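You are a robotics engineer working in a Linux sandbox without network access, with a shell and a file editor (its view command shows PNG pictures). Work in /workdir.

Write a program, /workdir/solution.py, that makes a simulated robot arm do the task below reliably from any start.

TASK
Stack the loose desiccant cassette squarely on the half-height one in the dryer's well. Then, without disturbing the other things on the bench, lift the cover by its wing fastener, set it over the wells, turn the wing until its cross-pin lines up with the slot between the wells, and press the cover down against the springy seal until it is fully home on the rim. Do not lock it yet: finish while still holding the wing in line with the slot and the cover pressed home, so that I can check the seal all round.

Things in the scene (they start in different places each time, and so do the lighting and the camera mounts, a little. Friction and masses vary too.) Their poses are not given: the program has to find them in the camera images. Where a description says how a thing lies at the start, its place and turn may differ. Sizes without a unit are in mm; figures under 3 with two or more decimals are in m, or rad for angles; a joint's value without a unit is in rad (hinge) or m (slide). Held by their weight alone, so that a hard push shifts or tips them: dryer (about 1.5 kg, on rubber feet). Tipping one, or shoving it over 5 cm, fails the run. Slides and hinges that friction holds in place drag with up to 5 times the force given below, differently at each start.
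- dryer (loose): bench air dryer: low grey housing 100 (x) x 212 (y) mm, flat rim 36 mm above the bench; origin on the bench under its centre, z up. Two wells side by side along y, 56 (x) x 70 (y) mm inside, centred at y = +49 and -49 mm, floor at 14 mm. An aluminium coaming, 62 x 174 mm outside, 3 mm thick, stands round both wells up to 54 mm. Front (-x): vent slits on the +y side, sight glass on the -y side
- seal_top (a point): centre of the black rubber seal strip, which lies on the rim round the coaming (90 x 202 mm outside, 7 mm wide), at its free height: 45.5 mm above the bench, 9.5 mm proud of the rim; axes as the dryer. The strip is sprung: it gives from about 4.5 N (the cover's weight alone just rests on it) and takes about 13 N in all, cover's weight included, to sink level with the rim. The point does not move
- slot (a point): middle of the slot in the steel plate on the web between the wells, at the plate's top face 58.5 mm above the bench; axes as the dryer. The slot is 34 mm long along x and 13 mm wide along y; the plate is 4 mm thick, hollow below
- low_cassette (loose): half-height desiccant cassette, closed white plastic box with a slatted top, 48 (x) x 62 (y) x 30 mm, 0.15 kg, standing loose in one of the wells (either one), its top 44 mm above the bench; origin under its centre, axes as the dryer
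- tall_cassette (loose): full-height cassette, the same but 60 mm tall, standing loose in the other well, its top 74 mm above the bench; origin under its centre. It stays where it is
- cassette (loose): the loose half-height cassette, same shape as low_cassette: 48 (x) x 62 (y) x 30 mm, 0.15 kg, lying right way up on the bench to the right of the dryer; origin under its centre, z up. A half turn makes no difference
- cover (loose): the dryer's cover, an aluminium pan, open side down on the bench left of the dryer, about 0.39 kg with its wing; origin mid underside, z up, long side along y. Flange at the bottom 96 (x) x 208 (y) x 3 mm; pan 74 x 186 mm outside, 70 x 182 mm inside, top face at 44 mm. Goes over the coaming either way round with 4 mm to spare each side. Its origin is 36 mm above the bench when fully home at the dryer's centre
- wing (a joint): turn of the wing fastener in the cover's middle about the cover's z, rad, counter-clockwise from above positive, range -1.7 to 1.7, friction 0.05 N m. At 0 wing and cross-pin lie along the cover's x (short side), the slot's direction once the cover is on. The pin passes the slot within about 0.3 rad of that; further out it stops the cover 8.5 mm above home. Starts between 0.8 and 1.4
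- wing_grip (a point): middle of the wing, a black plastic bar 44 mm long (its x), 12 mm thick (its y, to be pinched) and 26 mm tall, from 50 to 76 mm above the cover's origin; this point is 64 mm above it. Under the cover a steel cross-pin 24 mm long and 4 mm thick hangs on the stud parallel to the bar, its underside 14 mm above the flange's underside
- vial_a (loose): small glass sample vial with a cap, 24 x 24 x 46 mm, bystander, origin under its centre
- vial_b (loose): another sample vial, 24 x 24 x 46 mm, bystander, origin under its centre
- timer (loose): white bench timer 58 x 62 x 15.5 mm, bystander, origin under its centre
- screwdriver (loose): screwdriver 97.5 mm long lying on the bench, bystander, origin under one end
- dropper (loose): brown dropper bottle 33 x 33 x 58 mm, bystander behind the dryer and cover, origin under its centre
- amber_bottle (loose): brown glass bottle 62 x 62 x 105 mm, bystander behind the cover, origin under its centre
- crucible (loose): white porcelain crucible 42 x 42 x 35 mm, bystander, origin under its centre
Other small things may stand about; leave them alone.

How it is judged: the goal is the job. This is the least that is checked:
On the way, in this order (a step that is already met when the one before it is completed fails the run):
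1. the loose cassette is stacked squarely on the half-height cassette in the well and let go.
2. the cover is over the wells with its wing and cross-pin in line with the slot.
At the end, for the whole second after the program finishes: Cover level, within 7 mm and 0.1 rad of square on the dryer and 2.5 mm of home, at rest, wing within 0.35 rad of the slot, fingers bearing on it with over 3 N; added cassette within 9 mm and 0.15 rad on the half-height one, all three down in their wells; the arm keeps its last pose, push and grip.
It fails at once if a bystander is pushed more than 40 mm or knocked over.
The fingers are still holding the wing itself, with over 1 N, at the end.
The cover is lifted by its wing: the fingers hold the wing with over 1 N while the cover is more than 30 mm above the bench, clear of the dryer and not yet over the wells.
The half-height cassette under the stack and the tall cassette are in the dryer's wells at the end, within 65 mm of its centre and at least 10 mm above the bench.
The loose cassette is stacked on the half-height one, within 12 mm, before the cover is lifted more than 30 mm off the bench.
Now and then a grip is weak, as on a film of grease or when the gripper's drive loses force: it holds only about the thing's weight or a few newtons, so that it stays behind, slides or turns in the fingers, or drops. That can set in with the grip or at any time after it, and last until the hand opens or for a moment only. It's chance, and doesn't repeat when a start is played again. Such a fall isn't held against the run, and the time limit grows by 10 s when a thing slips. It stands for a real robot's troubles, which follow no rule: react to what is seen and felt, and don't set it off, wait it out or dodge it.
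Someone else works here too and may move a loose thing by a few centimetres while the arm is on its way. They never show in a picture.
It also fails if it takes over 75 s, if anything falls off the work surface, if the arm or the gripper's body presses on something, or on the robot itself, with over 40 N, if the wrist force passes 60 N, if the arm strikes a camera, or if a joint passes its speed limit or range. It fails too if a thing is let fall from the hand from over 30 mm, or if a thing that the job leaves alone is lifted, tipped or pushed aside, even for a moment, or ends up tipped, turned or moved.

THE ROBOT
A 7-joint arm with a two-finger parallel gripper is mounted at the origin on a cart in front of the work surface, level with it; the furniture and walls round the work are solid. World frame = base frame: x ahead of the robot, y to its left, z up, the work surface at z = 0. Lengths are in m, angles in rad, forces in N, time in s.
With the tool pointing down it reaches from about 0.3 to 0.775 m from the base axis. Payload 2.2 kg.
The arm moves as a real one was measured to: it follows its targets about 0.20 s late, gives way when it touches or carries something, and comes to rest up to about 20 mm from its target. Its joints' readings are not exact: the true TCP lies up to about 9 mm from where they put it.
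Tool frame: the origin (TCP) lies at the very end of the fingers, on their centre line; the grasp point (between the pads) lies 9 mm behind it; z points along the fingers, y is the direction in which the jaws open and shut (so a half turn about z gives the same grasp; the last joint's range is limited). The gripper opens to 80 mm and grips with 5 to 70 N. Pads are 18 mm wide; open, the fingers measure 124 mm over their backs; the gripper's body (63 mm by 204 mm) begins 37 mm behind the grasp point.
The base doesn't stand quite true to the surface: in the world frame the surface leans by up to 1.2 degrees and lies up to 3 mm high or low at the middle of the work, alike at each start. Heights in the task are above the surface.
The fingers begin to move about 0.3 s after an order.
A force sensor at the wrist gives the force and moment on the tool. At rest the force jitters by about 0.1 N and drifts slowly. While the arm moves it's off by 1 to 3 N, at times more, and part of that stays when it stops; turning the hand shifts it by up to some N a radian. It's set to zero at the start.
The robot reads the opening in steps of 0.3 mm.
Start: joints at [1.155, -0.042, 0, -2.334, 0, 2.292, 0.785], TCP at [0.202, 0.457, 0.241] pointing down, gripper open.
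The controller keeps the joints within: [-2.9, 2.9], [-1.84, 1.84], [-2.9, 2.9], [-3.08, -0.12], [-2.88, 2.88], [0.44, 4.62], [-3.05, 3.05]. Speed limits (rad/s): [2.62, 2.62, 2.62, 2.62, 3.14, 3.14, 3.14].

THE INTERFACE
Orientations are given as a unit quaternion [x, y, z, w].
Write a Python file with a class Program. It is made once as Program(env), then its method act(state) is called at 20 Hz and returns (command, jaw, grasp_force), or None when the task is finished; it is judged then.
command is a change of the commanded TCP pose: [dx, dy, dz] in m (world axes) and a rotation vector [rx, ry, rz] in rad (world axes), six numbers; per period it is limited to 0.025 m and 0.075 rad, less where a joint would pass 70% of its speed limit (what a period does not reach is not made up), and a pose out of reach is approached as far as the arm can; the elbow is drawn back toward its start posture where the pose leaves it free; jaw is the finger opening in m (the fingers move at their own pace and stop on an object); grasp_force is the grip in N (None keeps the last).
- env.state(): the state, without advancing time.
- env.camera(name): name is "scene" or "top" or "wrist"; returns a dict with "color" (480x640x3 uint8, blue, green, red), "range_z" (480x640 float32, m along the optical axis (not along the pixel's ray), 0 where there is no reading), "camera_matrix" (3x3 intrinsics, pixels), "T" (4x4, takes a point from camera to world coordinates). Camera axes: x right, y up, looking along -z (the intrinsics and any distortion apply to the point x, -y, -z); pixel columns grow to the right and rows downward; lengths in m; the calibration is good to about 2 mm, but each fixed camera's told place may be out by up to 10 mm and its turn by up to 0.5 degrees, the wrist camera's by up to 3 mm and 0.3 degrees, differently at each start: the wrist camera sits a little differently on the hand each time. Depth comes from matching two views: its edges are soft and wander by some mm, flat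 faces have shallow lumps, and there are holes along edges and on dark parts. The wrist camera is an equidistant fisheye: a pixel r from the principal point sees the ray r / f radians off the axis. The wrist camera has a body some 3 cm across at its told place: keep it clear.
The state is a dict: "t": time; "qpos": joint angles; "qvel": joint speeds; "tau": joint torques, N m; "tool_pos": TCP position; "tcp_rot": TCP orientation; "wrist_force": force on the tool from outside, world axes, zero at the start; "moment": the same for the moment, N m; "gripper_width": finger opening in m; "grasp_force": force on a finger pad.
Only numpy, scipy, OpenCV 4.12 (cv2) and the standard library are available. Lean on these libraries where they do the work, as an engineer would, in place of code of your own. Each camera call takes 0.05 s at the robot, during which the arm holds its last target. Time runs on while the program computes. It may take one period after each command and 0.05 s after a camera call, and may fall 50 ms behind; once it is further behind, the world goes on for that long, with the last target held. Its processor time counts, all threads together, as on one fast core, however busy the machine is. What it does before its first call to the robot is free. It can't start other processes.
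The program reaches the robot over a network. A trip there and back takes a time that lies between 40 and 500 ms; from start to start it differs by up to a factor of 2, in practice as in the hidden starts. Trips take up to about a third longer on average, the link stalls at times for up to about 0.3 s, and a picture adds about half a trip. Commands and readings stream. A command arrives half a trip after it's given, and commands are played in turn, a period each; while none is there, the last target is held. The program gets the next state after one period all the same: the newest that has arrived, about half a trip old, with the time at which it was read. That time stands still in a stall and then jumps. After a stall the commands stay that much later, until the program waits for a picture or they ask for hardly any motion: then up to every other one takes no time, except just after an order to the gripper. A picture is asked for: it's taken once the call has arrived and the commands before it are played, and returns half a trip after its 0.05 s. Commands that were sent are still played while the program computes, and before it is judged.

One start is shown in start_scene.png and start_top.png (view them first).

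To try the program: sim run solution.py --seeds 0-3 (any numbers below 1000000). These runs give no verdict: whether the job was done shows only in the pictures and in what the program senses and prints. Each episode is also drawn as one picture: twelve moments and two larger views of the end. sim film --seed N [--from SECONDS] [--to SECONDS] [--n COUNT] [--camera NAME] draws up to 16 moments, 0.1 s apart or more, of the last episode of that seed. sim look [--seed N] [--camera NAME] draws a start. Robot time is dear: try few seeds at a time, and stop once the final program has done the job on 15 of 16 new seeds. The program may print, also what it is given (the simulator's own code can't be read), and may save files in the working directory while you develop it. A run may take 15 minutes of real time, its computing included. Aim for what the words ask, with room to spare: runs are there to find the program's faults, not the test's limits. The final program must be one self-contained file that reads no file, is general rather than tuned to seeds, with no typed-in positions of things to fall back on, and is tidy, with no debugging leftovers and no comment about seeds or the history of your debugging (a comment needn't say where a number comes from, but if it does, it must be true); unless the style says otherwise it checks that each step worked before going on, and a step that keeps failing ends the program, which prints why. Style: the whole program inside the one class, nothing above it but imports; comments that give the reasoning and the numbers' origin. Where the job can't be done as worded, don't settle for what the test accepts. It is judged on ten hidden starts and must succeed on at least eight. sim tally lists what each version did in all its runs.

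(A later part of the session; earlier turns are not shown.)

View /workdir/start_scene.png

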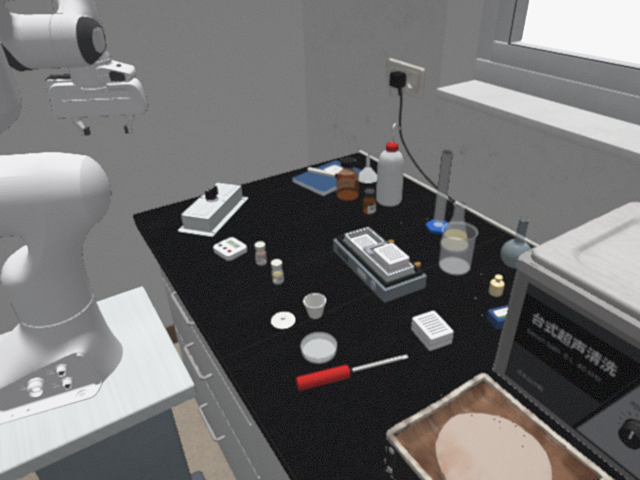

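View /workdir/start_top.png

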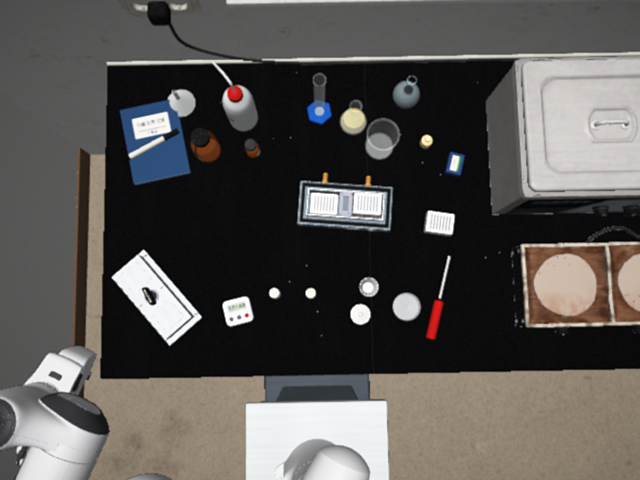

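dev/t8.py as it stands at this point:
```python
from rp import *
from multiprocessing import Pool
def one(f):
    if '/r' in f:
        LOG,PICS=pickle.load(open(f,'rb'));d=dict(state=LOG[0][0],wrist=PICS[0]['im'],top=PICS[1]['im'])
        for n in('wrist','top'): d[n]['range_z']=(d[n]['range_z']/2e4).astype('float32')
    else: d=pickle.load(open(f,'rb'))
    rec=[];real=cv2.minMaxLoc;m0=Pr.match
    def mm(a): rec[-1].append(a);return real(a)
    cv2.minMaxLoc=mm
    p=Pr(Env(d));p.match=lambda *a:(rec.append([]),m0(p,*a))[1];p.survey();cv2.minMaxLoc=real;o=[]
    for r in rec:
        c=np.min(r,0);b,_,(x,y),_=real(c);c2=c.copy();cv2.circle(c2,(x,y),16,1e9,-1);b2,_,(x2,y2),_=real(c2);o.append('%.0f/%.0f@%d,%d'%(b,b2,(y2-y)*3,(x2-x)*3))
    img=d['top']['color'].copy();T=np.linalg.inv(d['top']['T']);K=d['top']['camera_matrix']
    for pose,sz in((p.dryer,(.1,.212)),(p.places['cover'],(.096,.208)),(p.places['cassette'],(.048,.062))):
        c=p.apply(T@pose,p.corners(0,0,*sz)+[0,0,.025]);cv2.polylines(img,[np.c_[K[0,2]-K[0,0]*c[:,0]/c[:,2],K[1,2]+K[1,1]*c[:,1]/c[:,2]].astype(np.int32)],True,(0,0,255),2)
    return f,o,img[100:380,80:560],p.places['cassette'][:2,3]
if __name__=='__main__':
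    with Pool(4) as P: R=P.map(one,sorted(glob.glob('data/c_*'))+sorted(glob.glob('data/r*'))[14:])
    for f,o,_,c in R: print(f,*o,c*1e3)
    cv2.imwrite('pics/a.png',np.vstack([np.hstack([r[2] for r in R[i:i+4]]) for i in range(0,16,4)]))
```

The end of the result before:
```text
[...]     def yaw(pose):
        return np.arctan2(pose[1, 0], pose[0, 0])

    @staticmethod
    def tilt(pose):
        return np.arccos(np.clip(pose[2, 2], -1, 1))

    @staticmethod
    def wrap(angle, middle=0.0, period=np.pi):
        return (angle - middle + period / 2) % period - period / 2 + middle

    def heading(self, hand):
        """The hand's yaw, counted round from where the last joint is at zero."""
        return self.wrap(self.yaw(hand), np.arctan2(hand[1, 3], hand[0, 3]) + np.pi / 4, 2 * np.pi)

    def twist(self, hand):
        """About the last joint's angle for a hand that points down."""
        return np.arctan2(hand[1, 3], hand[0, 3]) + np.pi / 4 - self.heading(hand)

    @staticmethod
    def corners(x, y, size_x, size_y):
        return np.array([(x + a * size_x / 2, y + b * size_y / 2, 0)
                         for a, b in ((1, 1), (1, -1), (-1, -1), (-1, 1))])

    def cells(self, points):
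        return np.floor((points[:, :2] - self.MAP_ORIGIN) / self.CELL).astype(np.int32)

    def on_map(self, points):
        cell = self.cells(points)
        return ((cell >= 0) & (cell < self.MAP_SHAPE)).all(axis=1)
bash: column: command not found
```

```bash
cd /workdir && cat solution.py
```

```bash
cd /workdir && OMP_NUM_THREADS=1 python3 dev/t8.py | head -60; sim tally
```

```text
import itertools
from types import SimpleNamespace

import cv2
import numpy as np
from scipy.spatial.transform import Rotation


class Program:
    """Stack the cassette in the dryer, fit the cover, line up its wing and hold it home.

    The top camera only says roughly where things are. Every fit is steered by the wrist
    camera, which measures both the held thing and the dryer from close by, so that the errors
    of the joint readings and of the camera's mount all but cancel. The job is a generator that yields
    once a control period. Poses are 4x4 matrices in the frame of the joint readings; units
    are m, rad, N and s. Sizes of things are those of the task sheet.
    """

    class Setback(Exception):
        """A step did not work; it may be tried again."""

    DT = 0.05
    TRIES = 4
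    BARRED = 100    # planning cost of a pose that must not be used

    # ---- Things. Blocks are (centre x, centre y, size x, size y, top), in painting order.
    WELL_Y, STACK_Z, COAMING_Z, FULL_Z = 0.049, 0.044, 0.054, 0.074
    HOME_Z, SEAL_Z, WING_TOP = 0.036, 0.0455, 0.076
    WING_START = 1.1    # the middle of 0.8 to 1.4
    # The pan has 4 mm of play at the ends of a coaming 87 mm in half length.
    COVER_PLAY = 0.004 / 0.087
    # The slot plate's 29 mm width was read off the wrist pictures.
    DRYER = [(0, 0, .100, .212, .036), (0, 0, .090, .202, .0455), (0, 0, .076, .188, .036),
             (0, 0, .062, .174, .054), (0, 0, .056, .168, .036), (0, 0, .056, .029, .0585),
             (0, 0, .034, .013, .036)]
    # face: the flat top; outline: the widest footprint; view: the TCP height at which
    # the wrist camera takes it in whole.
    # The grip forces give over ten times the weight in friction at a coefficient of 0.5.
    CASSETTE = SimpleNamespace(name="cassette", face=(.048, .062), outline=(.048, .062), top=.030,
                               weight=1.5, grip=30, view=.14, blocks=[(0, 0, .048, .062, .030)])
    COVER = SimpleNamespace(name="cover", face=(.074, .186), outline=(.096, .208), top=.044,
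                            weight=3.8, grip=50, view=.19,
                            blocks=[(0, 0, .096, .208, .003), (0, 0, .074, .186, .044)])
    # Rectangles (size x, size y, height, wall) whose edges show as steps in depth: housing, seal,
    # coaming (twice) and slot. The wall goes down outside the rectangle or, if negative, inside.
    DRYER_EDGES = [(.100, .212, .036, .036), (.076, .188, .0455, -.0095), (.062, .174, .054, .018),
                   (.056, .168, .054, -.04), (.034, .013, .0585, -.004)]
    # The seal takes 13 N, of which the cover's weight gives 3.8 N; this leaves over 6 N to
    # spare with the force sensor 3 N off.
    PRESS = 19.0

    # ---- Arm. Modified DH rows (a, d, twist) of the Franka arm, which reproduce tool_pos from
    # qpos. Springs, damping, friction and sag are those of a model matched to logged free moves.
    DH = [(0, .333, 0), (0, 0, -1), (0, .316, 1), (.0825, 0, 1), (-.0825, .384, -1), (0, 0, 1),
          (.088, 0, 1)]
    TCP_REACH, SPRING_SETBACK = 0.2196, 0.127
    START_JOINTS = (1.155, -0.042, 0, -2.334, 0, 2.292, 0.785)
    JOINT_SPRING = np.diag([40., 30, 50, 25, 35, 25, 10])
    TOOL_SPRING = np.diag([490., 490, 490, 18.6, 18.6, 18.6])
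    JOINT_DAMPING = 1.27 * np.diag([4., 6, 5, 5, 3, 2, 1])
    TOOL_DAMPING = 1.27 * np.diag([37., 37, 37, 2, 2, 2])
    FRICTION = np.array([0.58, 1.25, 0.44, 0.83, 0.87, 0.62, 0.43])
    SAG = 4.0
    # Joint error at which the friction is all but made up for. It is wider for the joints that
    # the drifting elbow keeps sliding, as these would otherwise hunt.
    FRICTION_BAND = np.array([.003, .002, .008, .002, .020, .004, .016])

    # ---- Height map of the bench: the arm's reach in 3 mm cells.
    CELL, MAP_ORIGIN, MAP_SHAPE = 0.003, np.array([0.27, -0.66]), (210, 440)

    def __init__(self, env):
        self.env = env
        self.cache = {}
        self.command = self.kinematics(self.START_JOINTS)[0]
        self.target = self.command.copy()
        self.recent = [self.target] * 16
        self.friction_sign, self.trim = np.zeros(7), np.zeros(6)
        self.jaw, self.grip = 0.08, 30
        self.load = 0.0          # downward force that the tool is to carry; negative to press
        self.touching = False    # in contact the position error is not to be trimmed away
        self.held = None
        # Until it is seen which well is the full one, both are taken as half way.
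        self.well_tops = {1: .059, -1: .059}
        self.job = self.run()
        self.read(env.state())

    def act(self, state):
        self.read(state)
        try:
            next(self.job)
        except StopIteration:
            return None
        except self.Setback as why:
            print(f"Stopped at {state['t']:.1f} s: {why}")
            return None
        return self.servo(), self.jaw, self.grip

    # ================================================================ the job

    def run(self):
        self.survey()
        yield from self.retry(self.visit_dryer)
        yield from self.retry(self.stack_cassette)
        yield from self.retry(self.fit_cover)
        print(f"Done at {self.state['t']:.1f} s: cover held home, wing in line with the slot.")

    def retry(self, step):
        for _ in range(self.TRIES):
            try:
                return (yield from step())
            except self.Setback as why:
                reason = why
                print(f"{self.state['t']:.1f} s, {step.__name__}: {why}")
                yield from self.back_off()
        raise self.Setback(f"{step.__name__} failed {self.TRIES} times, last because {reason}")

    def visit_dryer(self):
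        """Measure the dryer, on the way to the cassette, and see which well is half empty."""
        rough = self.dryer
        yield from self.travel(self.hand_over(rough @ self.shift(-.02, 0, 0), .18, self.yaw(rough)))
        view = yield from self.look()
        self.measure_dryer(view)
        tops = [self.median_height(view, self.dryer @ self.shift(0, side * self.WELL_Y, 0))
                for side in (1, -1)]
        if not np.allclose(sorted(tops), (self.STACK_Z, self.FULL_Z), atol=.006):
            raise self.Setback("the wells do not hold one low and one tall cassette")
        self.low_side = 1 if tops[0] < tops[1] else -1
        self.well_tops = dict(zip((1, -1), tops))
        # The depth's scale is out by up to a percent or so; the tall cassette serves as a gauge.
        self.depth_scale = max(tops) / self.FULL_Z
        self.update_map(view)

    def stack_cassette(self):
        thing = self.CASSETTE
        pose, view = yield from self.locate(thing)
        # After a slip it may have dropped into place by itself.
        if not self.is_stacked(pose):
            yield from self.pick(thing, pose, view)
            # Of the two half turns, take the one that suits the hand best at the well.
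            turn = min((0, np.pi), key=lambda a: self.place_cost(self.seat(a), self.held.in_hand))
            # From 12 mm over the coaming the camera sees the dryer round the cassette.
            yield from self.insert(lambda z: self.seat(turn, z - self.STACK_Z), self.STACK_Z - .001,
                                   self.COAMING_Z + .005, [(0, self.COAMING_Z + .012, True)] * 2)
            yield from self.let_go()
            yield from self.move(self.shift(0, 0, .035) @ self.target)
        # This picture checks the stack and also aims the cover, which will hide the dryer. The
        # joint readings' error changes with the pose, so the hand is held much as it will be then.
        yield from self.travel(self.hand_over(self.seat(0), .14, self.yaw(self.dryer) + self.WING_START))
        pose, view = yield from self.locate(thing, (yield from self.look()))
        if not self.is_stacked(pose):
            raise self.Setback("the cassette does not sit squarely on the low one")
        self.well_tops[self.low_side] = self.FULL_Z
        self.measure_dryer(view)
        self.update_map(view)

    def fit_cover(self):
        thing = self.COVER
        pose, view = yield from self.locate(thing)
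        # After a slip the cover may already lie over the coaming; then it need not be lifted.
        seated = self.is_over_wells(pose, self.SEAL_Z + .002)
        yield from self.pick(thing, pose, view, lift=not seated)
        half = 0 if (self.dryer[:3, 0] @ pose[:3, 0]) > 0 else np.pi

        def cover_at(z):
            return self.dryer @ self.shift(0, 0, z) @ self.turn(half)

        # The cover hangs 2 mm above the seal, 6.5 mm down the coaming, while the wing turns.
        hang = self.SEAL_Z + .002
        if not seated:
            # The dryer is looked for anew only if the cover catches: that takes a look from
            # 55 mm to one side, where the cover would tip off the dryer if it slipped.
            aside = -.055 * np.sign(np.linalg.inv(self.held.in_hand)[0, 0])
            yield from self.insert(cover_at, hang, self.FULL_Z + .006,
                                   [(0, self.FULL_Z + .012, False), (aside, self.FULL_Z + .016, True)])
        self.held.rest = cover_at(self.SEAL_Z)
        yield from self.turn_wing(cover_at(hang))
        yield from self.press_home(cover_at(self.HOME_Z))

    def turn_wing(self, cover):
        """Turn the hand about the stud until the wing lies along the dryer's x.

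        The wing's friction first drags the cover round against the coaming, so the hand turns
        on by that play and comes back, which leaves the cover square as well.
        """
        start = self.hand_for(cover)
        wing = self.wrap(self.yaw(np.linalg.inv(cover) @ start), middle=.3)
        extra = self.COVER_PLAY * np.sign(wing) if abs(wing) > .1 else 0
        self.touching = True
        for angle in (wing + extra, wing):
            yield from self.move(cover @ self.turn(-angle) @ np.linalg.inv(cover) @ start, spin=.9)
            yield from self.settle(.004, .02)
        self.held.in_hand = np.linalg.inv(self.target) @ cover
        self.measure_held((yield from self.look()))
        if not self.is_over_wells(self.held.pose, self.COAMING_Z - .002):
            raise self.Setback("the cover left the coaming as the wing turned")
        self.check_wing()

    def press_home(self, home):
        """Sink the cover onto the rim, bring the push to PRESS and check by eye."""
        cover = self.target @ self.held.in_hand
        sink = (cover[:3, 3] - home[:3, 3]) @ home[:3, 2] + .001
        start, unloaded = self.target, self.state["wrist_force"][2] + self.held.thing.weight
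        for part in np.linspace(0, 1, 24):
            self.target = self.shift(*(-sink * part * home[:3, 2])) @ start
            self.load = -self.PRESS * part
            yield from self.tick()
        for count in range(30):
            if count > 10:
                short = self.PRESS - (self.state["wrist_force"][2] - unloaded)
                self.load -= self.DT * np.clip(short, -5, 5)
            yield from self.tick()
        view = yield from self.look()
        self.measure_held(view)
        cover = self.held.pose
        top = (np.linalg.inv(view.bench) @ cover)[2, 3] + self.COVER.top
        gap = top / self.depth_scale - self.COVER.top - self.HOME_Z
        push = self.state["wrist_force"][2] - unloaded
        print(f"Cover {gap * 1e3:.1f} mm above home, pressed with {push:.1f} N.")
        if gap > .002 or push < 12 or not self.is_over_wells(cover, self.SEAL_Z):
            raise self.Setback("the cover did not go home")
        self.check_wing()
        yield from self.tick()

    def check_wing(self):
        """The wing lies flat between the pads, so the hand's turn is the wing's."""
        askew = self.wrap(self.yaw(np.linalg.inv(self.dryer) @ self.tool))
        if abs(askew) > .1:
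            raise self.Setback(f"the wing is {askew:.2f} rad off the slot")

    def seat(self, turn, above=0.0):
        """Pose of the loose cassette on the low one, in the middle of the well."""
        return (self.dryer @ self.shift(0, self.low_side * self.WELL_Y, self.STACK_Z + above)
                @ self.turn(turn))

    def is_stacked(self, pose):
        off = np.linalg.inv(self.seat(0)) @ pose
        return (np.abs(off[:2, 3]).max() < .006 and abs(off[2, 3]) < .0025
                and self.tilt(off) < .06 and abs(self.wrap(self.yaw(off))) < .1)

    def is_over_wells(self, pose, below):
        off = np.linalg.inv(self.dryer) @ pose
        return (np.abs(off[:2, 3]).max() < .0065 and .03 < off[2, 3] < below
                and self.tilt(off) < .05 and abs(self.wrap(self.yaw(off))) < .08)

    # ================================================================ handling

    def locate(self, thing, view=None):
        """Find a thing with the wrist camera, from higher up if it is not where it was."""
        for height in (0, .1):
            if view is None:
                guess = self.places[thing.name]
                if np.linalg.norm((guess - self.target)[:2, 3]) < .1:
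                    yaw = self.yaw(self.target)
                elif thing is self.COVER:
                    yaw = self.wrap(self.yaw(guess), self.yaw(self.dryer)) + self.WING_START
                else:
                    yaw = self.yaw(self.choose_grasp(thing, guess, rough=True)[0])
                yield from self.travel(self.hand_over(guess, thing.view + height, yaw))
                view = yield from self.look()
            pose = self.find_face(view, thing)
            if pose is not None:
                self.places[thing.name] = pose
                self.update_map(view, thing)
                return pose, view
            view = None
        raise self.Setback(f"the {thing.name} is not to be seen lying right way up")

    def pick(self, thing, pose, view, lift=True):
        """Grip a thing, after a last look from close by as someone may have moved it."""
        for _ in range(3):
            grasp, width = self.choose_grasp(thing, pose, view)
            self.jaw = min(.08, width + .02)
            # 45 mm up, the fingertips are over 20 mm above either thing's highest point.
            yield from self.travel(self.shift(0, 0, .045) @ grasp)
            view = yield from self.look()
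            seen = self.track_face(view, thing, pose)
            if seen is None or np.linalg.norm((seen - pose)[:3, 3]) > .005:
                pose, view = yield from self.locate(thing)
                continue
            grasp, pose = seen @ np.linalg.inv(pose) @ grasp, seen
            # This view shows the ground under both fingers, which the first may not have.
            self.places[thing.name] = pose
            self.update_map(view, thing)
            if self.crowding(grasp, self.jaw) < self.BARRED:
                break
        else:
            raise self.Setback(f"no safe way down to the {thing.name} was found")
        yield from self.move(self.shift(0, 0, .025) @ grasp, speed=.08)
        yield from self.settle(.002, .02)
        yield from self.move(grasp, speed=.06)
< truncated lines 291-824 >
...ypot(*blocks[0][2:4]) / 2 / self.CELL) + 5
        # The squared difference is multiplied out, so that unseen cells can be left out of one
        # correlation. Each raised cell covered earns a little, or a blind spot would win;
        # outside the window counts as bare bench.
        own = sum(a * a for a in layers) - .1 * (heights[window] > .02)
        image = cv2.copyMakeBorder(
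            np.dstack([weight * own, weight] + [weight * a for a in layers]),
            *[radius] * 4, cv2.BORDER_CONSTANT, value=(0, 1, 0, 0)).astype(np.float32)
        best = (np.inf, None, None)
        for yaw in yaws:
            mask, model = (np.zeros((2 * radius + 1,) * 2, np.float32) for _ in range(2))
            rim = (0, 0, blocks[0][2] + .02, blocks[0][3] + .02, top)
            for canvas, block in [(mask, rim)] + [(model, block) for block in blocks]:
                corners = self.apply(self.turn(yaw), self.corners(*block[:4]))[:, 1::-1]
                cv2.fillConvexPoly(canvas, np.round((corners / self.CELL + radius) * 16).astype(np.int32),
                                   block[4] / top, shift=4)
            wanted = [model, (model > 0) * np.float32(.5)][:len(layers)]
            template = np.dstack([mask, sum(a * a for a in wanted)]
                                 + [-2 * a for a in wanted]).astype(np.float32)
            cost, _, (column, row), _ = cv2.minMaxLoc(cv2.matchTemplate(image, template, cv2.TM_CCORR))
            if cost < best[0]:
                best = (cost, (row + window[0].start, column + window[1].start), yaw)
        return self.on_plane(self.plane, *(self.MAP_ORIGIN + (np.array(best[1]) + .5) * self.CELL), best[2])

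    def measure_dryer(self, view):
        """Fit the dryer's edges where it was last seen and, as it may have been moved, where the
        heights within 60 mm of there match it best. The fit with more edge in it counts."""
        last = self.on_plane(self.plane, *self.dryer[:2, 3], self.yaw(self.dryer))
        heights, _, known = self.rasterise(view, 2)
        # Whatever is held hangs above the full wells' height.
        known &= heights < self.FULL_Z + .004
        reach = round((.06 + .106) / self.CELL)
        window = tuple(slice(max(c - reach, 0), c + reach) for c in self.cells(last[None, :3, 3])[0])
        matched = self.match(heights, known, self.dryer_blocks(), window,
                             self.yaw(last) + np.arange(-.25, .26, .05))
        pose, _ = max((self.fit_edges(view, start, self.DRYER_EDGES, .004) for start in (last, matched)),
                      key=lambda fit: fit[1])
        if pose is None:
            raise self.Setback("the dryer's edges are not to be made out")
        self.dryer = pose

    def median_height(self, view, pose):
        local = self.apply(np.linalg.inv(pose), view.points[::2, ::2][view.sure[::2, ::2]])
        inside = np.abs(local[:, :2]).max(axis=1) < .015
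        return np.median(local[inside, 2]) if inside.any() else np.nan

    def faces(self, view):
        """Flat, bright, upward patches of the picture: (plane, points)."""
        points = view.points[::2, ::2]
        sure = view.sure[::2, ::2].astype(np.float32)
        smooth = cv2.blur(points * sure[..., None], (3, 3)) / (cv2.blur(sure, (3, 3))[..., None] + 1e-6)
        normal = np.cross(cv2.Sobel(smooth, -1, 1, 0, ksize=5), cv2.Sobel(smooth, -1, 0, 1, ksize=5))
        # Up to 0.65 rad of slope, so that a thing that fell onto an edge is found too.
        upward = np.abs(normal[..., 2]) > .8 * np.linalg.norm(normal, axis=2)
        bright = cv2.blur(view.grey, (5, 5))[::2, ::2] > 70
        mask = cv2.morphologyEx((upward & bright & (sure > 0)).astype(np.uint8), cv2.MORPH_CLOSE,
                                np.ones((2, 2), np.uint8))
        mask = cv2.morphologyEx(mask, cv2.MORPH_OPEN, np.ones((5, 5), np.uint8))
        count, labels, stats, _ = cv2.connectedComponentsWithStats(mask, connectivity=4)
        for label in range(1, count):
            if stats[label, cv2.CC_STAT_AREA] > 300:
                patch = points[(labels == label) & (sure > 0)]
                plane = self.fit_plane(patch[::1 + len(patch) // 3000], np.zeros(2))
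                yield plane, patch[np.abs(patch[:, 2] - patch[:, :2] @ plane[:2] - plane[2]) < .002]

    def find_face(self, view, thing):
        """Pose of the thing whose top face has the right size and is nearest to its last place."""
        found = []
        for plane, patch in self.faces(view):
            frame = self.on_plane(plane, 0, 0, 0)
            centre, size, angle = cv2.minAreaRect(
                self.apply(np.linalg.inv(frame), patch)[:, :2].astype(np.float32))
            # The patch stops up to 4 mm short of each edge.
            if np.abs(np.sort(size) - thing.face + .004).max() > .007:
                continue
            pose = (frame @ self.shift(*centre, -thing.top)
                    @ self.turn(np.radians(angle) + np.pi / 2 * (size[0] > size[1])))
            in_dryer = (np.linalg.inv(self.dryer) @ pose)[:3, 3]
            # The timer is too low to be it, and the wells' own cassettes are not meant.
            own = any(np.linalg.norm(in_dryer - (0, side * self.low_side * self.WELL_Y, z)) < .012
                      for side, z in ((1, .014), (-1, self.STACK_Z)))
            if pose[2, 3] - self.bench_z(pose) > -.005 and not own:
                found.append(self.fit_face(view, thing, pose))
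        last = self.places[thing.name]
        return min((pose for pose in found if pose is not None), default=None,
                   key=lambda pose: np.linalg.norm((pose - last)[:2, 3]))

    def track_face(self, view, thing, pose):
        """Refit a thing that is about where expected; its face may be partly out of view."""
        local = self.apply(np.linalg.inv(pose), view.points[::3, ::3][view.sure[::3, ::3]])
        local = local[(np.abs(local[:, :2]) < np.array(thing.face) / 2 - .004).all(axis=1)
                      & (np.abs(local[:, 2] - thing.top) < .02)]
        if len(local) < 150:
            return None
        face = self.on_plane(self.fit_plane(local, np.zeros(2)), 0, 0, 0)
        return self.fit_face(view, thing, pose @ face @ self.shift(0, 0, -thing.top))

    def fit_face(self, view, thing, pose):
        return self.fit_edges(view, pose, [(*thing.face, thing.top, thing.top)], .0025)[0]

    def measure_held(self, view):
        """See how the thing sits in the hand; a slide or a tip there means a weak grip."""
        held = self.held
        pose = self.track_face(view, held.thing, view.tool @ held.in_hand)
        if pose is None:
            raise self.Setback(f"the {held.thing.name} is no longer seen in the hand")
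        in_hand = np.linalg.inv(view.tool) @ pose
        slid = np.linalg.inv(held.in_hand) @ in_hand
        held.pose, held.in_hand = pose, in_hand
        if not held.under_way and (slid[2, 3] < -.003 or self.tilt(slid) > .1):
            raise self.Setback(f"the {held.thing.name} slides in the fingers")

    def wing_angle(self, view, cover):
        """The wing's turn on the cover, from the long axis of its top 6 mm."""
        local = self.apply(np.linalg.inv(cover), view.points[view.sure])
        bar = local[(np.hypot(local[:, 0], local[:, 1]) < .026)
                    & (np.abs(local[:, 2] - self.WING_TOP) < .004), :2]
        if len(bar) < 60:
            raise self.Setback("the wing is not to be seen")
        axis = np.linalg.eigh(np.cov(bar.T))[1][:, 1]
        return self.wrap(np.arctan2(axis[1], axis[0]), middle=.3)

    def fit_edges(self, view, pose, rectangles, drop):
        """Refine a pose's x, y and yaw on steps in the wrist camera's depth.

        Gives the pose, or None if it won't fit, and the number of spots on the edges that fit.
        """
        spots, normals, walls = [], [], []
        for size_x, size_y, z, wall in rectangles:
            for axis, sign in itertools.product((0, 1), (1, -1)):
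                half = np.array([size_x, size_y]) / 2
                # Corners are rounded, so stay 4 mm from them.
                for along in np.arange(.004 - half[1 - axis], half[1 - axis] - .004, .002):
                    spots.append((sign * half[0], along, z) if axis == 0 else (along, sign * half[1], z))
                    normals.append(np.eye(3)[axis] * sign * np.sign(wall))
                    walls.append(abs(wall))
        spots, normals = np.array(spots), np.array(normals)
        # The unknowns, all lengths: x, y, yaw as arc at a 20 mm radius, and how far blur and
        # rounding set all edges in. That is up to 1 mm, and is held near zero unless seen.
        basis = np.column_stack([normals[:, :2], np.cross(spots, normals)[:, 2] / .02,
                                 np.ones(len(spots))])
        prior = np.diag([.1, .1, .1, 2])
        level = cv2.transform(view.points, np.linalg.inv(pose)[2:3])
        level[~view.seen] = np.nan
        for reach, scale in ((.008, .003), (.006, .0015), (.006, .001)):
            offset, in_view = self.edge_offsets(view, level, pose, spots, normals, walls, reach, drop)
            change = np.zeros(4)
            for _ in range(5):
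                weight = (np.abs(offset) < reach) / (1 + ((offset - basis @ change) / scale) ** 2)
                normal_matrix = basis.T @ (weight[:, None] * basis)
                change = np.linalg.solve(normal_matrix + prior, basis.T @ (weight * offset))
            pose = pose @ self.shift(*change[:2], 0) @ self.turn(change[2] / .02)
        # Every direction must be fixed by over 10 mm of edge, and along either axis much of the
        # edge that is in view must fit.
        fits = np.abs(offset - basis @ change) < .0015
        share = min(fits[along].sum() / max(in_view[along].sum(), 1) for along in (normals != 0).T[:2])
        if np.linalg.eigvalsh(normal_matrix[:3, :3])[0] < 5 or share < .3:
            return None, 0
        return pose, fits.sum()

    def edge_offsets(self, view, level, pose, spots, normals, walls, reach, drop):
        """How far out each spot's step is seen (1 m if not at all), and whether it is in view.

        The picture is read across the edge at the edge's own height. A step begins where the
        surface falls by `drop`; the edge is where it has made half its fall, which blur does
        not shift. A wall that faces the camera gets that low only some way out, which is
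        allowed for. A fall from something higher up belongs to a thing that hides the edge.
        """
        pitch, span = .00025, 16
        across = np.arange(-reach - span * pitch, reach + span * pitch, pitch)
        lines = self.apply(pose, spots[:, None] + across[:, None] * normals[:, None])
        height = cv2.remap(level, self.project(view, lines), None, cv2.INTER_NEAREST,
                           borderValue=np.nan) - spots[:, 2:]
        # Holes lie along edges; bridge them.
        for row in height:
            seen = np.isfinite(row)
            if seen.sum() > len(row) / 2:
                row[:] = np.interp(across, across[seen], row[seen])
        begins = (height[:, :-1] >= -drop) & (height[:, 1:] < -drop)
        begins[:, :span] = begins[:, -span:] = False
        rows = np.arange(len(spots))
        begin = np.where(begins, np.abs(across[1:]), 1).argmin(axis=1).clip(span, len(across) - span - 1)
        before, after = (height[rows[:, None], begin[:, None] + sign * np.arange(span + 1)]
                         for sign in (-1, 1))
        fall = np.fmax(drop, -after.min(axis=1) / 2)
        sight = self.apply(np.linalg.inv(pose), view.camera[:3, 3]) - spots
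        slant = np.maximum((sight * normals).sum(axis=1) / sight[:, 2], 0)
        offset = (across[begin] + ((after < -fall[:, None]).argmax(axis=1) - .5) * pitch
                  - np.minimum(fall, walls) * slant)
        found = begins.any(axis=1) & (before.max(axis=1) < drop)
        return np.where(found, offset, 1), found | (height.max(axis=1) < drop)

    def project(self, view, points):
        """Pixels of world points in the equidistant fisheye."""
        x, y, z = np.moveaxis(self.apply(np.linalg.inv(view.camera), points), -1, 0)
        radius = np.hypot(x, y) + 1e-9
        gain = np.arctan2(radius, -z) / radius
        matrix = view.matrix
        return np.stack([matrix[0, 2] + matrix[0, 0] * gain * x,
                         matrix[1, 2] - matrix[1, 1] * gain * y], axis=-1).astype(np.float32)

    # ================================================================ geometry

    @staticmethod
    def shift(x, y, z):
        pose = np.eye(4)
        pose[:3, 3] = x, y, z
        return pose

    @staticmethod
    def turn(angle, axis="z"):
        pose = np.eye(4)
        pose[:3, :3] = Rotation.from_rotvec(angle * np.eye(3)["xyz".index(axis)]).as_matrix()
        return pose

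    def down(self, yaw):
        return self.turn(yaw) @ self.turn(np.pi, "x")

    def on_plane(self, plane, x, y, yaw):
        """Pose standing on the plane z = a x + b y + c."""
        pose = self.shift(x, y, plane @ (x, y, 1))
        pose[:3, :3] = Rotation.align_vectors([-plane[0], -plane[1], 1], [0, 0, 1])[0].as_matrix()
        return pose @ self.turn(yaw)

    def bench_z(self, pose):
        return self.plane @ (*pose[:2, 3], 1)

    @staticmethod
    def apply(pose, points):
        return points @ pose[:3, :3].T + pose[:3, 3]

    @staticmethod
    def error(goal, pose):
        """Shift and rotation vector, in world axes, that take a pose to the goal."""
        return np.r_[goal[:3, 3] - pose[:3, 3],
                     Rotation.from_matrix(goal[:3, :3] @ pose[:3, :3].T).as_rotvec()]

    @staticmethod
    def displace(pose, step):
        moved = pose.copy()
        moved[:3, 3] += step[:3]
        moved[:3, :3] = Rotation.from_rotvec(step[3:]).as_matrix() @ pose[:3, :3]
        return moved

    @staticmethod
    def yaw(pose):
        return np.arctan2(pose[1, 0], pose[0, 0])

    @staticmethod
    def tilt(pose):
        return np.arccos(np.clip(pose[2, 2], -1, 1))

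    @staticmethod
    def wrap(angle, middle=0.0, period=np.pi):
        return (angle - middle + period / 2) % period - period / 2 + middle

    def heading(self, hand):
        """The hand's yaw, counted round from where the last joint is at zero."""
        return self.wrap(self.yaw(hand), np.arctan2(hand[1, 3], hand[0, 3]) + np.pi / 4, 2 * np.pi)

    def twist(self, hand):
        """About the last joint's angle for a hand that points down."""
        return np.arctan2(hand[1, 3], hand[0, 3]) + np.pi / 4 - self.heading(hand)

    @staticmethod
    def corners(x, y, size_x, size_y):
        return np.array([(x + a * size_x / 2, y + b * size_y / 2, 0)
                         for a, b in ((1, 1), (1, -1), (-1, -1), (-1, 1))])

    def cells(self, points):
        return np.floor((points[:, :2] - self.MAP_ORIGIN) / self.CELL).astype(np.int32)

    def on_map(self, points):
        cell = self.cells(points)
        return ((cell >= 0) & (cell < self.MAP_SHAPE)).all(axis=1)
```

```text
data/c_2839.pkl -65/369@3,48 30/657@-48,15 58/171@-84,171 [ 448.5 -382.5]
data/c_2840.pkl -87/176@-228,387 23/620@-6,48 55/114@-243,111 [ 598.5 -319.5]
data/c_2841.pkl -113/176@-183,354 28/615@-36,33 20/154@-132,36 [ 490.5 -262.5]
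data/c_2846.pkl -97/274@3,48 -13/589@-48,6 38/123@-219,72 [ 589.5 -274.5]
data/c_2871.pkl -103/131@-198,402 -4/613@18,-45 24/118@-150,138 [ 511.5 -331.5]
data/c_2874.pkl -89/127@-189,261 34/682@33,-36 34/102@-102,57 [ 451.5 -262.5]
data/c_2877.pkl -105/129@-78,354 25/619@18,-45 33/137@-90,141 [ 460.5 -334.5]
data/c_2880.pkl -108/177@-66,288 1/610@-33,36 38/126@-153,66 [ 508.5 -283.5]
data/c_2903.pkl -114/171@-78,270 -10/629@-36,-33 69/146@-93,132 [ 448.5 -352.5]
data/c_2906.pkl -83/319@12,210 15/658@-42,24 30/130@-165,111 [ 526.5 -325.5]
data/c_2909.pkl -126/258@-6,-48 -29/586@48,-12 32/147@-123,156 [ 484.5 -376.5]
data/c_2912.pkl -98/171@-72,366 18/654@-12,48 19/133@-135,132 [ 478.5 -343.5]
data/c_2935.pkl -114/293@3,-48 90/654@48,6 33/152@-87,54 [ 445.5 -277.5]
data/c_2938.pkl -59/230@-12,357 13/650@15,48 28/147@-147,99 [ 511.5 -298.5]
data/c_2941.pkl -80/147@-96,303 34/559@12,48 34/148@-156,81 [ 526.5 -283.5]
data/c_2944.pkl -110/176@-30,459 17/632@6,48 36/150@6,105 [ 340.5 -328.5]
data/r2085.pkl -112/171@-105,339 -15/565@9,48 30/159@-120,111 [ 493.5 -313.5]
data/r2215.pkl -125/168@21,315 23/668@-9,48 35/124@-189,90 [ 547.5 -292.5]
data/r2217.pkl -91/215@-87,324 10/582@6,48 37/139@-153,159 [ 517.5 -364.5]
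data/r2250.pkl -110/124@-9,300 3/566@-3,48 53/125@-105,135 [ 466.5 -334.5]
data/r2251.pkl -112/171@-105,339 -15/565@9,48 30/159@-120,111 [ 493.5 -313.5]
data/r2344.pkl -119/302@-3,-48 17/632@45,-18 46/129@-120,111 [ 472.5 -331.5]
data/r2367.pkl -107/203@6,249 25/619@-12,48 23/135@-105,144 [ 460.5 -346.5]
data/r2386.pkl -102/188@21,345 13/625@-39,30 43/150@-129,54 [ 493.5 -256.5]
data/r2387.pkl -116/127@30,279 -3/591@-33,36 25/146@-213,111 [ 580.5 -313.5]
data/r2478.pkl -102/188@21,345 13/625@-39,30 43/150@-129,54 [ 493.5 -256.5]
data/r2479.pkl -116/131@21,255 -3/587@18,45 35/116@-9,177 [ 361.5 -397.5]
data/r2480.pkl -91/215@-90,369 3/578@3,48 63/142@-102,111 [ 472.5 -313.5]
data/r2482.pkl -88/311@3,-48 -5/657@-48,-6 26/130@-159,99 [ 514.5 -316.5]
data/r2510.pkl -93/123@27,360 11/616@-12,48 34/150@-114,63 [ 475.5 -277.5]
data/r2513.pkl -80/306@-96,276 -2/613@-42,24 46/123@-78,132 [ 433.5 -328.5]
data/r2521.pkl -100/174@39,249 -14/608@24,42 57/143@-105,54 [ 457.5 -265.5]
data/r2524.pkl -111/266@-90,255 21/604@-39,30 35/98@-240,48 [ 589.5 -250.5]
data/r2657.pkl -93/123@27,360 11/616@-12,48 34/150@-114,63 [ 475.5 -277.5]
data/r2658.pkl -98/168@-42,537 5/657@-9,-48 45/145@-129,105 [ 496.5 -316.5]
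data/r2661.pkl -114/166@-75,324 3/573@12,48 37/121@-93,105 [ 454.5 -304.5]
data/r2689.pkl -85/246@-12,450 44/611@-12,48 19/140@-171,87 [ 526.5 -307.5]
data/r2697.pkl -114/197@-33,408 36/677@-30,-39 43/135@-39,168 [ 409.5 -373.5]
data/r2700.pkl -107/150@36,222 16/618@33,-36 40/118@-147,138 [ 508.5 -331.5]
data/r2713.pkl -113/200@-246,300 17/642@33,-36 34/146@-156,108 [ 511.5 -319.5]
versions 1-3: 10 runs
version 4, dev/dbg.py: 2 runs, on seeds 0,2; peak wrist force 21 N, highest fall 0 mm, largest shift of a thing to be left alone 0 mm
version 5, dev/dbg.py: 8 runs, on seeds 1,3-9; peak wrist force 21 N, highest fall 5 mm, largest shift of a thing to be left alone 0 mm
version 6, dev/i1.py: 2 runs, on seeds 10-11; peak wrist force 22 N, highest fall 58 mm, largest shift of a thing to be left alone 0 mm
version 7, dev/i2.py: 2 runs, on seeds 12-13; peak wrist force 6 N, highest fall 576 mm, largest shift of a thing to be left alone 858 mm
version 8, dev/i1.py: 2 runs, on seeds 14-15; peak wrist force 21 N, highest fall 16 mm, largest shift of a thing to be left alone 0 mm
version 9, dev/i2.py: 2 runs, on seeds 12-13; peak wrist force 21 N, highest fall 29 mm, largest shift of a thing to be left alone 0 mm
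version 10, dev/i1.py: 1 runs, on seeds 16; peak wrist force 19 N, highest fall 0 mm, largest shift of a thing to be left alone 0 mm
version 11, dev/i2.py: 1 runs, on seeds 17; peak wrist force 18 N, highest fall 2 mm, largest shift of a thing to be left alone 0 mm
version 12, dev/i3.py: 2 runs, on seeds 18-19; peak wrist force 20 N, highest fall 8 mm, largest shift of a thing to be left alone 0 mm
version 13, dev/dbg.py: 8 runs, on seeds 18,20-26; peak wrist force 21 N, highest fall 0 mm, largest shift of a thing to be left alone 0 mm
version 14, dev/dbg.py: 8 runs, on seeds 23,27-33; peak wrist force 43 N, highest fall 0 mm, largest shift of a thing to be left alone 0 mm
version 15, dev/cap.py: 16 runs, on seeds 29,100-114; peak wrist force 0 N, highest fall 0 mm, largest shift of a thing to be left alone 0 mm
The program as it stands hasn't run.
```

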